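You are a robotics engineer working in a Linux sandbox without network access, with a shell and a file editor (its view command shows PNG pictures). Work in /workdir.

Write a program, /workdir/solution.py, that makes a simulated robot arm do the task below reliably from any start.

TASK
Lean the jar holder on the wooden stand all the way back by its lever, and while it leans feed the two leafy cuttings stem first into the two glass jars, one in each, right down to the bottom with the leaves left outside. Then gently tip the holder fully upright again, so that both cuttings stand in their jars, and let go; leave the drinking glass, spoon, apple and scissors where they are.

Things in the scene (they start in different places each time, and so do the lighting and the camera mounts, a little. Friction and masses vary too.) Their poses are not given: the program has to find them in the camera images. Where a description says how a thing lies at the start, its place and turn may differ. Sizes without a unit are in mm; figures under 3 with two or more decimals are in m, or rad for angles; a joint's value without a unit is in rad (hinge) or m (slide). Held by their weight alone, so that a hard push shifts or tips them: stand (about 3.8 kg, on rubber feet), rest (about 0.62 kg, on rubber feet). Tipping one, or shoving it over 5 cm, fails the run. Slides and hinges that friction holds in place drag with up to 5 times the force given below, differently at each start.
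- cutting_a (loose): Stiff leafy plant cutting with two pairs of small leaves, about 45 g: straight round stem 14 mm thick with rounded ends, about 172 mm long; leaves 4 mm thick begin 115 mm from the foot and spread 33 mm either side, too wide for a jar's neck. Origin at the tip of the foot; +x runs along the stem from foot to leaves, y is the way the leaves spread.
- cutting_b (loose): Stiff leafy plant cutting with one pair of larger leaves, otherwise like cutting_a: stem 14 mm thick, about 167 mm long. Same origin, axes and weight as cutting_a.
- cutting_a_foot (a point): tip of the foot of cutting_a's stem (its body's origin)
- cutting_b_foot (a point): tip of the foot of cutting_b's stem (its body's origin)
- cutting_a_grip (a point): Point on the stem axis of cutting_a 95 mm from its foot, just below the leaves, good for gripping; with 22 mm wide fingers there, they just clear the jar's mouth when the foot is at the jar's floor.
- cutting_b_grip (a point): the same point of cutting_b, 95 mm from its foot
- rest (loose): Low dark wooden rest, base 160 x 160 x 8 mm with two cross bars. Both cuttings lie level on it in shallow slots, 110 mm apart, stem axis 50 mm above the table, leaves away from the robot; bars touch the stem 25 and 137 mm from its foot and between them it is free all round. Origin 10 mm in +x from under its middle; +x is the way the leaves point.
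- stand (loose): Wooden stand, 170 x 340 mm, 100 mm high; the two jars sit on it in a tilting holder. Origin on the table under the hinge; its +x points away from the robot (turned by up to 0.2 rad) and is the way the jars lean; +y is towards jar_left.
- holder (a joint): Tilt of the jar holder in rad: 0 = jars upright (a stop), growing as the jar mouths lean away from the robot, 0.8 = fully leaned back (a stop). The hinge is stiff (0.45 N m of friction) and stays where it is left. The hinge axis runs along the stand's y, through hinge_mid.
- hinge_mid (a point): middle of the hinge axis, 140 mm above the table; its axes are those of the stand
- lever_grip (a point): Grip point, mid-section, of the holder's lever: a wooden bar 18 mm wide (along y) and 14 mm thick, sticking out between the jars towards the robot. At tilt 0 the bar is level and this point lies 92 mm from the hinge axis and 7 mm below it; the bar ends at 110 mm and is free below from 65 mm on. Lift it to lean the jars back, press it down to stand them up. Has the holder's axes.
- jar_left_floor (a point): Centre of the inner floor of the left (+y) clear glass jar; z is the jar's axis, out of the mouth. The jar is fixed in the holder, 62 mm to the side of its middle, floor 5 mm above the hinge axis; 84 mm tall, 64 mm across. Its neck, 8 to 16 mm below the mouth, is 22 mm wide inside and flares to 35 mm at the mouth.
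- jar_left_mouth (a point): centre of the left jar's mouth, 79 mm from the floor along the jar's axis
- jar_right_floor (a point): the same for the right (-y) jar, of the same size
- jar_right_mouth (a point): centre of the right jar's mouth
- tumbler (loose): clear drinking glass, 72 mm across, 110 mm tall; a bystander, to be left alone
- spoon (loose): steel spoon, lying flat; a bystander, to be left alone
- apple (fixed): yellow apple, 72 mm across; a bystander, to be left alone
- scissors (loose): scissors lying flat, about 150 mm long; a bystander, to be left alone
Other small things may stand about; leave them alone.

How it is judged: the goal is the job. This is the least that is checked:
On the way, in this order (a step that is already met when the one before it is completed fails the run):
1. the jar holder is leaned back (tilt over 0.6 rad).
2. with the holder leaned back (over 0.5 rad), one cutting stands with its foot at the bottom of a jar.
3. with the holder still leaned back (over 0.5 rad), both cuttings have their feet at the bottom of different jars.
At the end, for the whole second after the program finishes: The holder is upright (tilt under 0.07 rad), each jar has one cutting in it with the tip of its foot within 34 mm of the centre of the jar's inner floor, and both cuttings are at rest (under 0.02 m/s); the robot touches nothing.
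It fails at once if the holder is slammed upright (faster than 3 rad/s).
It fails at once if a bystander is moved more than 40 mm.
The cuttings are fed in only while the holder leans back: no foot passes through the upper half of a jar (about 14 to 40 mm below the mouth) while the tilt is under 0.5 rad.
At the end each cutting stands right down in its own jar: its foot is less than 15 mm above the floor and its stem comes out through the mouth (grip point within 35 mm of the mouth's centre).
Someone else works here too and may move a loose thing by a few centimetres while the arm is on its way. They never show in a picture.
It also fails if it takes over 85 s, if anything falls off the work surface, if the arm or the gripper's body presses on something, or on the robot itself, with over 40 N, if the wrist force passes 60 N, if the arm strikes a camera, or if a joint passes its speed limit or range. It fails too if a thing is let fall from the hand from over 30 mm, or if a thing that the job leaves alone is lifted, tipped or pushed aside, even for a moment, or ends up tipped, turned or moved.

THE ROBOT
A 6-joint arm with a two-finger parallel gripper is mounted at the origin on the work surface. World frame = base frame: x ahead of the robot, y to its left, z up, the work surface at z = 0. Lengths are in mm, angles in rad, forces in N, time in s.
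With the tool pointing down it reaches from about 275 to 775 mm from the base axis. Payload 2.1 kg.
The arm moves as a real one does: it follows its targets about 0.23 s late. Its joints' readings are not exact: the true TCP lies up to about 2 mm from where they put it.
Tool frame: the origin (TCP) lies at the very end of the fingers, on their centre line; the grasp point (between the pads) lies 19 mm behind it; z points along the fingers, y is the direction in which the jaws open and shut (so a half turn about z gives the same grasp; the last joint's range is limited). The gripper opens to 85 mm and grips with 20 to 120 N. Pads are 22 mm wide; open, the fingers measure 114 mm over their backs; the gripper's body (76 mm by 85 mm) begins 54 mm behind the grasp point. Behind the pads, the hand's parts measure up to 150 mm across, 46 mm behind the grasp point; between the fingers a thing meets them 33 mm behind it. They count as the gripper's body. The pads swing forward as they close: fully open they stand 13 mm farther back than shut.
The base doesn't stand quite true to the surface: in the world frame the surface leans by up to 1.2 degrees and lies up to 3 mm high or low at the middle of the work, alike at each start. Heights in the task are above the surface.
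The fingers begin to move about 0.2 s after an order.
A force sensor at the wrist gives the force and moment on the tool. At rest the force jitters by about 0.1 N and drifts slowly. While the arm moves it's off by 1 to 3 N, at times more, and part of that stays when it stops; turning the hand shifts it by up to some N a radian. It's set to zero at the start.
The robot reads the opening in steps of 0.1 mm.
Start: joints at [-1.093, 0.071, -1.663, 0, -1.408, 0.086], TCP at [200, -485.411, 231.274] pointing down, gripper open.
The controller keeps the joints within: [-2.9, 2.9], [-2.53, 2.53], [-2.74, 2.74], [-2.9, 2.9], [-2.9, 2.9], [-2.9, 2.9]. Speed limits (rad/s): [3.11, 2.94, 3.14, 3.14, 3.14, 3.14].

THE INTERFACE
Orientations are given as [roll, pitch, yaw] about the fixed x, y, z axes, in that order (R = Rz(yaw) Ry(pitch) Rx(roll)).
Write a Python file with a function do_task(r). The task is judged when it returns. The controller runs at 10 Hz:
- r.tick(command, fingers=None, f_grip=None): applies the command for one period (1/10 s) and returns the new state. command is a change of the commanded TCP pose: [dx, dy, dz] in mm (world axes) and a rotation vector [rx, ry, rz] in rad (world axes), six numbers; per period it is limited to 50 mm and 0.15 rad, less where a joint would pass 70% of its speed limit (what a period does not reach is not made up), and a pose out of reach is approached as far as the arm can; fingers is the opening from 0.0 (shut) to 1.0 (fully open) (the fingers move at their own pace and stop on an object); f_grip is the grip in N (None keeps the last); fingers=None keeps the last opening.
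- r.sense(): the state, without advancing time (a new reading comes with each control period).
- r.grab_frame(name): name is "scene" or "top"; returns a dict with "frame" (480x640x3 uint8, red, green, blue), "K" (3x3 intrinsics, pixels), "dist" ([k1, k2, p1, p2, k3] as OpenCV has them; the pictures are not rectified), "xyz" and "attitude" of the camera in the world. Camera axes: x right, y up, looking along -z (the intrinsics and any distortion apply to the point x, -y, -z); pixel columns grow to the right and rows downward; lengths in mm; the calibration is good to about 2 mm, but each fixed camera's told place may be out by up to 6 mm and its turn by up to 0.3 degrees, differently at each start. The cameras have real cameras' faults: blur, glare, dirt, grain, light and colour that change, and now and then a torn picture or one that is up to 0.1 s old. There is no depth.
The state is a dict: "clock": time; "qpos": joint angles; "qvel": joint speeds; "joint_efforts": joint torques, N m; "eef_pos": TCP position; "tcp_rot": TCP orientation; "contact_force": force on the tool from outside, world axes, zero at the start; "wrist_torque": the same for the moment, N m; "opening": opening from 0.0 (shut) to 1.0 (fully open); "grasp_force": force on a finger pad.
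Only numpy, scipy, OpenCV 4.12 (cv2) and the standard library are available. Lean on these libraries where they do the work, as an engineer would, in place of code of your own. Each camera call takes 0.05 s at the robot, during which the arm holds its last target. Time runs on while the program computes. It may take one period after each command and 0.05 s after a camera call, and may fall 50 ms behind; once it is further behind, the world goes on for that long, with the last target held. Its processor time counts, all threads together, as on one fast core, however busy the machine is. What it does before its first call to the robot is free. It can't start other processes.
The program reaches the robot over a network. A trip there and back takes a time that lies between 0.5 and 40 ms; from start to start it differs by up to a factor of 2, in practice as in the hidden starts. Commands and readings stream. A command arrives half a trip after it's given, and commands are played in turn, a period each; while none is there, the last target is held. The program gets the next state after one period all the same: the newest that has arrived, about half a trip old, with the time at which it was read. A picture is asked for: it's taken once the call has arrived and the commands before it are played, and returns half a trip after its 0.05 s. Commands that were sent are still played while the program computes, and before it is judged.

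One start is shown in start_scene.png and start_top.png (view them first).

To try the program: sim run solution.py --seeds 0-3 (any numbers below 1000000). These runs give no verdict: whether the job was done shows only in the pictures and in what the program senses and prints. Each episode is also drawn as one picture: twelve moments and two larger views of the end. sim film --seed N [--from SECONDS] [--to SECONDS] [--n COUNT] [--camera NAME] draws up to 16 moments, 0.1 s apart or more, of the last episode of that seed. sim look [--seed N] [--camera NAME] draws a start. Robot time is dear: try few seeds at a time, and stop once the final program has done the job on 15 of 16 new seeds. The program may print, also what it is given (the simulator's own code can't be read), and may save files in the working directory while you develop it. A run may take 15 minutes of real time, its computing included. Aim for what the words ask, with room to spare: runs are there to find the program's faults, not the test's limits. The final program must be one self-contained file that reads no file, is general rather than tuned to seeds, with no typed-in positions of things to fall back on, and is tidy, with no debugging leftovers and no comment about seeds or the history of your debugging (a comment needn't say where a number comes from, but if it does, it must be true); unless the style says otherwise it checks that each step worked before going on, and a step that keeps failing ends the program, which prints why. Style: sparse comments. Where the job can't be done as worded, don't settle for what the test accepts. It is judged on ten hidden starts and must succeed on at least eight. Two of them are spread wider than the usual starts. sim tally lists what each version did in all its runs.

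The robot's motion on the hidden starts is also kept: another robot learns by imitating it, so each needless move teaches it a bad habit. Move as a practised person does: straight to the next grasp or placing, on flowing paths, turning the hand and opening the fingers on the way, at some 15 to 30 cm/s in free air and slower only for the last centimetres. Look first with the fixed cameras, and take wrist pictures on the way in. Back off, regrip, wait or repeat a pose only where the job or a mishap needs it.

View /workdir/start_scene.png

View /workdir/start_top.png

```bash
cd /workdir; ls -la; sim --help; sim run --help; sim look --help; sim film --help; nproc; python3 -c "import sys,scipy,cv2;print(sys.version,scipy.__version__,cv2.__version__)"; pip list 2>/dev/null
```

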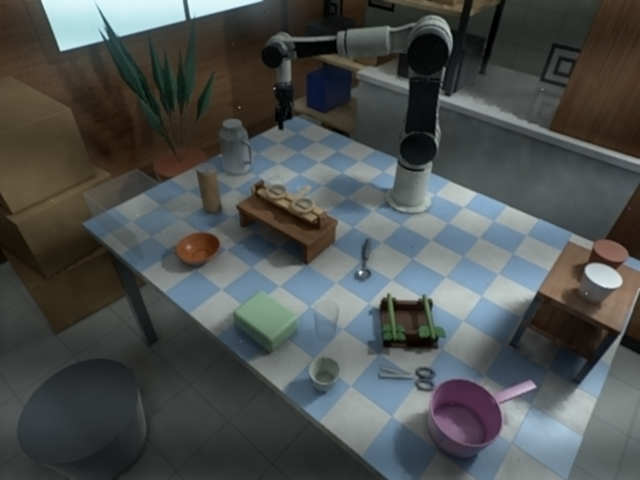

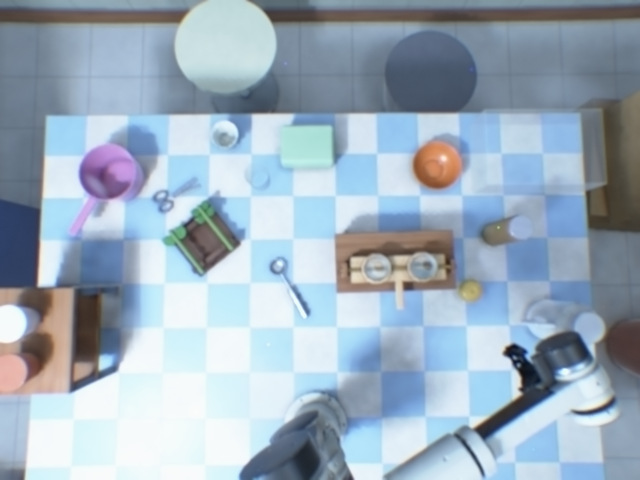

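```text
total 664
drwxr-xr-x  3 agent agent   4096 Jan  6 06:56 .
drwxr-xr-x 23 root  root    4096 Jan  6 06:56 ..
drwxr-xr-x  2 agent agent   4096 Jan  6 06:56 pics
-rw-r--r--  1 agent agent 363381 Jan  1  1970 start_scene.png
-rw-r--r--  1 agent agent 299877 Jan  1  1970 start_top.png
usage: sim [-h] {run,look,film,tally} ...

positional arguments:
  {run,look,film,tally}

options:
  -h, --help            show this help message and exit
usage: sim run [-h] [--seeds SEEDS] [--film] program

positional arguments:
  program

options:
  -h, --help     show this help message and exit
  --seeds SEEDS
  --film
usage: sim look [-h] [--seed SEED] [--camera CAMERA]

options:
  -h, --help       show this help message and exit
  --seed SEED
  --camera CAMERA
usage: sim film [-h] [--seed SEED] [--from START] [--to STOP] [--n N]
                [--camera CAMERA]

options:
  -h, --help       show this help message and exit
  --seed SEED
  --from START
  --to STOP
  --n N
  --camera CAMERA
4
3.13.15 (main, Aug  5 2026, 12:25:43) [GCC 15.3.0] 1.16.1 4.12.0
```

```bash
cd /workdir; mkdir -p d; cat > cap.py <<'E'
import numpy as np, pickle, time
def do_task(r):
    s=r.sense(); print(s)
    out={'s':s}
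    for n in ('top','scene'):
        out[n]=[r.grab_frame(n) for i in range(6)]
        print({k:v for k,v in out[n][0].items() if k!='frame'})
    print(r.sense()['clock'], [a for a in dir(r) if not a.startswith('_')])
    pickle.dump(out,open('/workdir/d/cap_%d.pkl'%int(time.time()*1000),'wb'))
E
time sim run cap.py --seeds 0-3; ls d pics; sim look --seed 5; sim tally
```

```text
seed 0: ran (2.38 s)
  peaks (forces smoothed over 0.04 s; joint_speed as a share of its limit): {'wrist_N': 0.02, 'joint_speed': 0.0}
  printed:
    {'clock': 0.0, 'qpos': array([-1.09350837e+00,  7.06235118e-02, -1.66331389e+00,  7.54619279e-05,
           -1.40770760e+00,  8.64721634e-02]), 'qvel': array([ 3.73906770e-04, -3.23859721e-04, -7.57589729e-04,  2.70512574e-05,
            6.16485151e-04,  2.41925154e-06]), 'joint_efforts': array([-6.73611017e-02, -2.78320890e+01,  2.39802322e+01, -8.68432892e-01,
           -2.96623409e-03,  2.51314317e-02]), 'eef_pos': array([ 200.01243114, -485.39270469,  231.25081967]), 'tcp_rot': array([-3.14152299e+00,  5.85798358e-05, -1.17999278e+00]), 'contact_force': array([0., 0., 0.]), 'wrist_torque': array([-3.60222632e-05, -5.06844752e-04,  3.06595662e-04]), 'grasp_force': 0.0, 'opening': 0.9998360655737705}
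    {'K': array([[427.70666667,   0.        , 319.5       ],
           [  0.        , 427.70666667, 239.5       ],
           [  0.        ,   0.        ,   1.        ]]), 'dist': array([-0.05,  0.06,  0.  ,  0.  ,  0.  ]), 'xyz': array([ 431.56539745,  -15.77291042, 1296.99367109]), 'attitude': array([ 9.16899497e-02,  2.27887883e-04, -1.55969913e+00])}
    {'K': array([[439.52,   0.  , 319.5 ],
           [  0.  , 439.52, 239.5 ],
           [  0.  ,   0.  ,   1.  ]]), 'dist': array([-0.05,  0.06,  0.  ,  0.  ,  0.  ]), 'xyz': array([1372.46387555,  601.27842836, 1090.91968089]), 'attitude': array([ 0.8325561 , -0.00326581,  2.20578888])}
    1.0667 ['MotionError', 'grab_frame', 'sense', 'tick']
seed 1: ran (2.24 s)
  peaks (forces smoothed over 0.04 s; joint_speed as a share of its limit): {'wrist_N': 0.02, 'joint_speed': 0.0}
  printed:
    {'clock': 0.0, 'qpos': array([-1.09349540e+00,  7.06353927e-02, -1.66333197e+00,  6.25576995e-05,
           -1.40770393e+00,  8.65064538e-02]), 'qvel': array([-1.42098022e-04,  3.98876700e-05, -6.47534802e-04,  3.06551367e-04,
            2.05236542e-03,  6.53498801e-04]), 'joint_efforts': array([ -0.05375913, -27.9143401 ,  24.01127659,  -0.85911786,
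             0.0663464 ,   0.05845255]), 'eef_pos': array([ 200.01197082, -485.38601444,  231.23627917]), 'tcp_rot': array([-3.14153795e+00,  8.36817293e-05, -1.18001201e+00]), 'contact_force': array([0., 0., 0.]), 'wrist_torque': array([0.00587462, 0.00391619, 0.00221362]), 'grasp_force': 0.0, 'opening': 0.9998360655737705}
    {'K': array([[427.70666667,   0.        , 319.5       ],
           [  0.        , 427.70666667, 239.5       ],
           [  0.        ,   0.        ,   1.        ]]), 'dist': array([-0.05,  0.06,  0.  ,  0.  ,  0.  ]), 'xyz': array([ 431.04230419,    4.89551238, 1278.86900208]), 'attitude': array([ 0.09445288, -0.02577024, -1.55665867])}
    {'K': array([[439.52,   0.  , 319.5 ],
           [  0.  , 439.52, 239.5 ],
           [  0.  ,   0.  ,   1.  ]]), 'dist': array([-0.05,  0.06,  0.  ,  0.  ,  0.  ]), 'xyz': array([1356.61224165,  622.02665475, 1091.24642681]), 'attitude': array([0.81759801, 0.02006323, 2.22702969])}
    0.9333 ['MotionError', 'grab_frame', 'sense', 'tick']
seed 2: ran (2.28 s)
  peaks (forces smoothed over 0.04 s; joint_speed as a share of its limit): {'wrist_N': 0.02, 'joint_speed': 0.0}
  printed:
    {'clock': 0.0, 'qpos': array([-1.09347795e+00,  7.06358364e-02, -1.66332363e+00,  7.42530009e-05,
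           -1.40771804e+00,  8.65168544e-02]), 'qvel': array([-0.00023515, -0.00042599,  0.00046417,  0.00060683,  0.0016908 ,
           -0.00054625]), 'joint_efforts': array([-6.71357709e-02, -2.79696302e+01,  2.39777809e+01, -8.69683318e-01,
            2.72526278e-03, -4.51406823e-02]), 'eef_pos': array([ 200.02315278, -485.37964805,  231.23958137]), 'tcp_rot': array([-3.14152699e+00,  9.08666853e-05, -1.18000686e+00]), 'contact_force': array([0., 0., 0.]), 'wrist_torque': array([-9.01820650e-05,  8.53453777e-04,  6.43583905e-04]), 'grasp_force': 0.0, 'opening': 0.9998360655737705}
    {'K': array([[427.70666667,   0.        , 319.5       ],
           [  0.        , 427.70666667, 239.5       ],
           [  0.        ,   0.        ,   1.        ]]), 'dist': array([-0.05,  0.06,  0.  ,  0.  ,  0.  ]), 'xyz': array([ 428.85317945,  -23.76264198, 1280.11291013]), 'attitude': array([ 0.08782257,  0.03034237, -1.5682283 ])}
    {'K': array([[439.52,   0.  , 319.5 ],
           [  0.  , 439.52, 239.5 ],
           [  0.  ,   0.  ,   1.  ]]), 'dist': array([-0.05,  0.06,  0.  ,  0.  ,  0.  ]), 'xyz': array([1345.02103437,  627.51414056, 1085.25690293]), 'attitude': array([ 0.83277851, -0.01099814,  2.24227959])}
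    0.9583 ['MotionError', 'grab_frame', 'sense', 'tick']
seed 3: ran (2.38 s)
  peaks (forces smoothed over 0.04 s; joint_speed as a share of its limit): {'wrist_N': 0.02, 'joint_speed': 0.0}
  printed:
    {'clock': 0.0, 'qpos': array([-1.09349053e+00,  7.06335038e-02, -1.66333658e+00,  7.27797355e-05,
           -1.40768649e+00,  8.64996230e-02]), 'qvel': array([-3.58035348e-04,  2.81174746e-04,  7.13202278e-05,  7.55368201e-04,
            1.09125879e-03, -3.71024131e-04]), 'joint_efforts': array([-1.19633855e-01, -2.80625230e+01,  2.39636500e+01, -7.99312916e-01,
            3.23241496e-02, -8.95331364e-03]), 'eef_pos': array([ 200.01897674, -485.38691189,  231.23442342]), 'tcp_rot': array([-3.14152663e+00,  6.98812998e-05, -1.18000197e+00]), 'contact_force': array([0., 0., 0.]), 'wrist_torque': array([-0.00462476,  0.00072436,  0.00352557]), 'grasp_force': 0.0, 'opening': 0.9998360655737705}
    {'K': array([[427.70666667,   0.        , 319.5       ],
           [  0.        , 427.70666667, 239.5       ],
           [  0.        ,   0.        ,   1.        ]]), 'dist': array([-0.05,  0.06,  0.  ,  0.  ,  0.  ]), 'xyz': array([ 457.54457362,  -27.26405758, 1313.21084923]), 'attitude': array([ 0.05130683,  0.00492101, -1.55582324])}
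    {'K': array([[439.52,   0.  , 319.5 ],
           [  0.  , 439.52, 239.5 ],
           [  0.  ,   0.  ,   1.  ]]), 'dist': array([-0.05,  0.06,  0.  ,  0.  ,  0.  ]), 'xyz': array([1362.02350222,  627.3043491 , 1086.04840009]), 'attitude': array([0.84885438, 0.00816545, 2.23922136])}
    1.0667 ['MotionError', 'grab_frame', 'sense', 'tick']
4 run
d:
cap_1799218625676.pkl
cap_1799218625789.pkl
cap_1799218625815.pkl
cap_1799218625948.pkl

pics:
picture: /workdir/pics/look_1.png
version 1, cap.py: 4 runs, on seeds 0-3; peak wrist force 0 N, highest fall 0 mm, largest shift of a thing to be left alone 0 mm
The program as it stands hasn't run.

real	0m20.916s
user	0m0.028s
sys	0m0.012s
```

```bash
cd /workdir; cat > v.py <<'E'
import pickle,glob,cv2,numpy as np
fs=sorted(glob.glob('d/cap_*.pkl'))
T=[];S=[]
for f in fs:
    d=pickle.load(open(f,'rb')); print(f,d['top'][0]['xyz'])
    T.append(np.median([x['frame'] for x in d['top']],0).astype('u1')[...,::-1]);S.append(np.median([x['frame'] for x in d['scene']],0).astype('u1')[...,::-1])
cv2.imwrite('d/T.png',np.vstack([np.hstack(T[:2]),np.hstack(T[2:4])]))
cv2.imwrite('d/S.png',np.vstack([np.hstack(S[:2]),np.hstack(S[2:4])]))
E
python3 v.py
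```

View /workdir/d/T.png

View /workdir/d/S.png

View /workdir/pics/look_1.png

```text
d/cap_1799218625676.pkl [ 428.85317945  -23.76264198 1280.11291013]
d/cap_1799218625789.pkl [ 431.04230419    4.89551238 1278.86900208]
d/cap_1799218625815.pkl [ 457.54457362  -27.26405758 1313.21084923]
d/cap_1799218625948.pkl [ 431.56539745  -15.77291042 1296.99367109]
```

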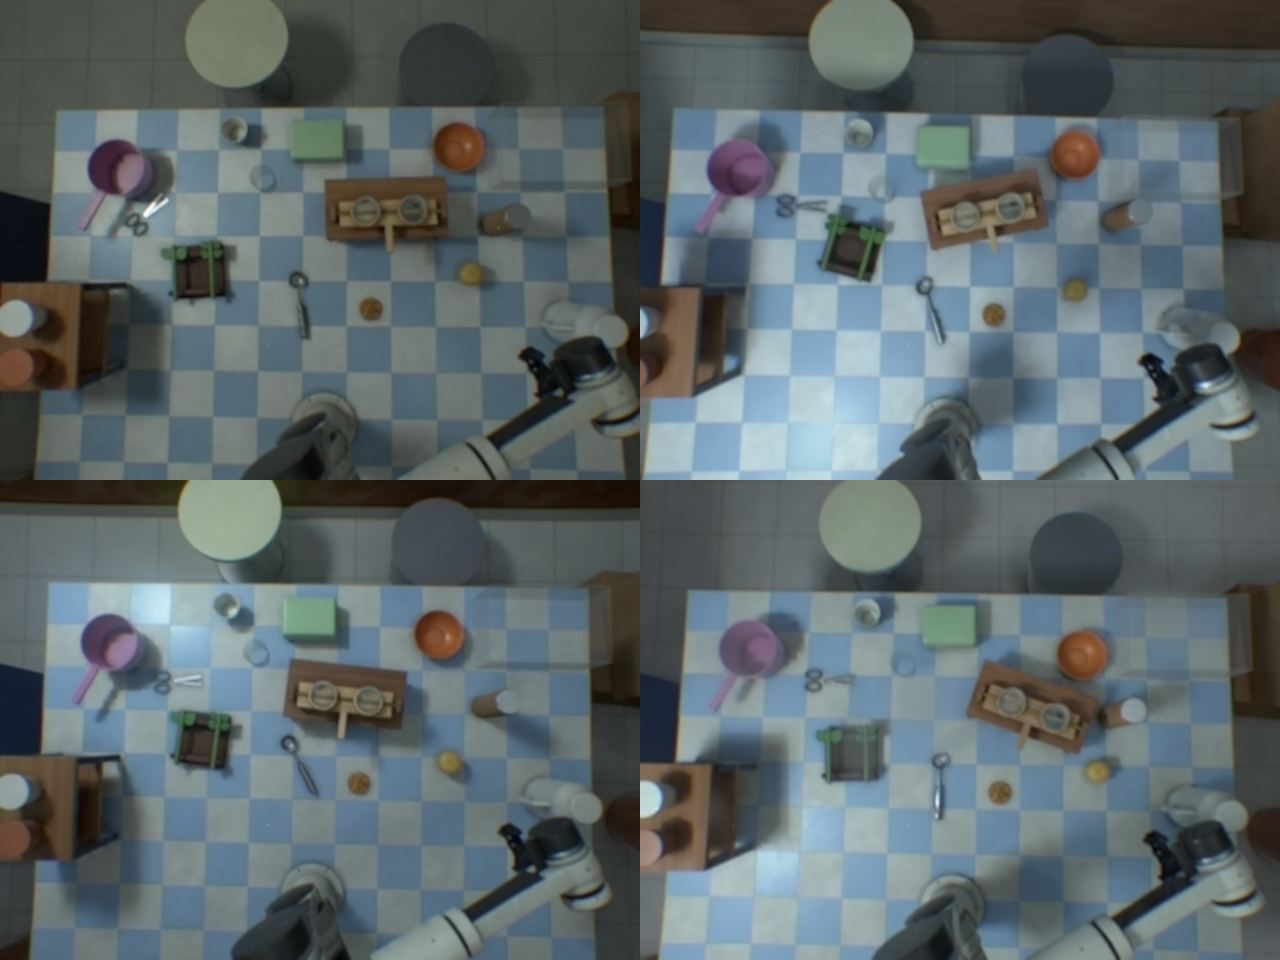

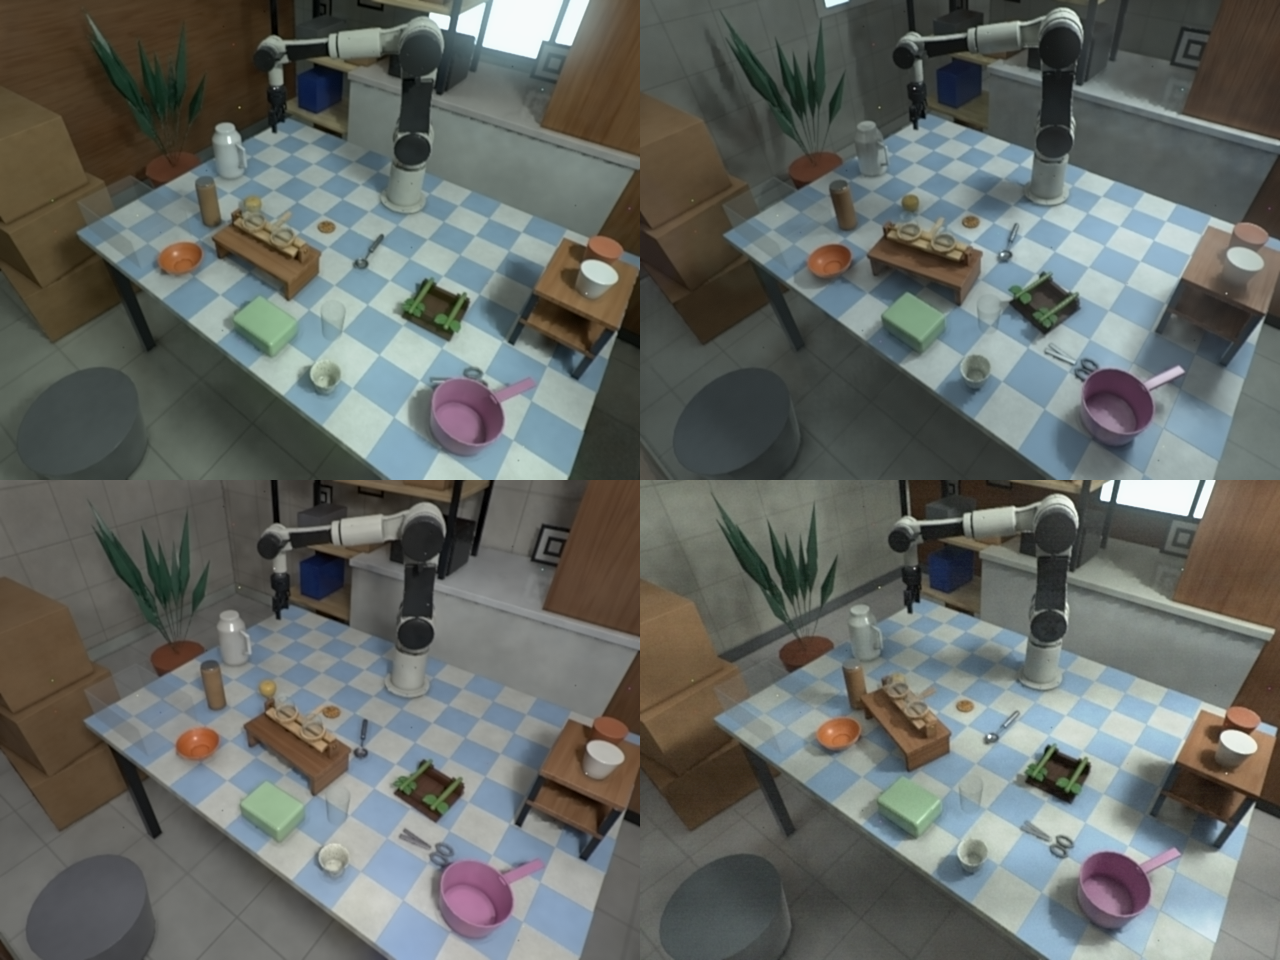

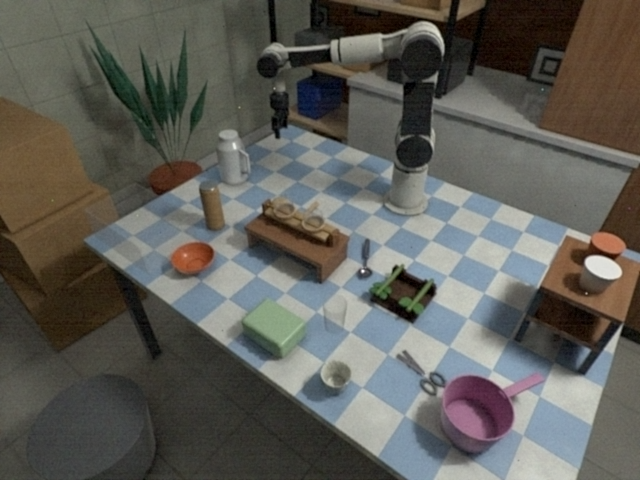

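```bash
cd /workdir; cat > cam.py <<'E'
import numpy as np,cv2,pickle,glob
from scipy.spatial.transform import Rotation as Ro
class Cam:
    def __init__(s,f):
        s.K=f['K'];s.d=f['dist'];s.c=np.array(f['xyz']);s.R=Ro.from_euler('xyz',f['attitude']).as_matrix()@np.diag([1,-1,-1.])
    def proj(s,P):
        P=np.asarray(P,float);q=(P-s.c)@s.R;x=q[...,:2]/q[...,2:];r2=(x*x).sum(-1,keepdims=True)
        return x*(1+s.d[0]*r2+s.d[1]*r2*r2)*s.K[0,0]+s.K[:2,2]
    def back(s,uv,z):
        x=cv2.undistortPoints(np.array(uv,float).reshape(-1,1,2),s.K,s.d).reshape(-1,2)
        d=np.c_[x,np.ones(len(x))]@s.R.T
        return s.c+d*((z-s.c[2])/d[:,2])[:,None]
def load():
    return [pickle.load(open(f,'rb')) for f in sorted(glob.glob('d/cap_*.pkl'))]
E
cat > v2.py <<'E'
from cam import *
D=load()
st=[(387,210),(345,210),(345,215),(392,228)];re=[(200,272),(212,250),(202,260),(212,275)]
for nm,pts,z,h in(('st',st,130,80),('re',re,40,50)):
  rows=[]
  for d,p in zip(D,pts):
    ct=Cam(d['top'][0]);P=ct.back([p],z)[0];print(nm,P)
    row=[]
    for n in('top','scene'):
        u=Cam(d[n][0]).proj(P);im=np.mean([x['frame'] for x in d[n]],0).astype('f4')[...,::-1]
        c=cv2.getRectSubPix(im,(2*h,int(1.4*h)),tuple(u));c=cv2.resize(c,(800,560),interpolation=cv2.INTER_CUBIC)
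        row.append(np.clip(c*255/np.percentile(c,99.5),0,255).astype('u1'))
    rows.append(np.hstack(row))
  cv2.imwrite(f'd/{nm}0.png',np.vstack(rows[:2]));cv2.imwrite(f'd/{nm}1.png',np.vstack(rows[2:]))
E
python3 v2.py
```

View /workdir/d/st0.png

View /workdir/d/st1.png

View /workdir/d/re0.png

View /workdir/d/re1.png

```text
st [ 610.25145046 -171.26206962  130.        ]
st [622.13000998 -91.46366345 130.        ]
st [587.40682394 -90.35380353 130.        ]
st [ 572.83059464 -213.37093453  130.        ]
re [442.49057151 364.02498785  40.        ]
re [513.21212801 285.30479675  40.        ]
re [456.32828409 330.12730461  40.        ]
re [438.88228395 300.50720718  40.        ]
```

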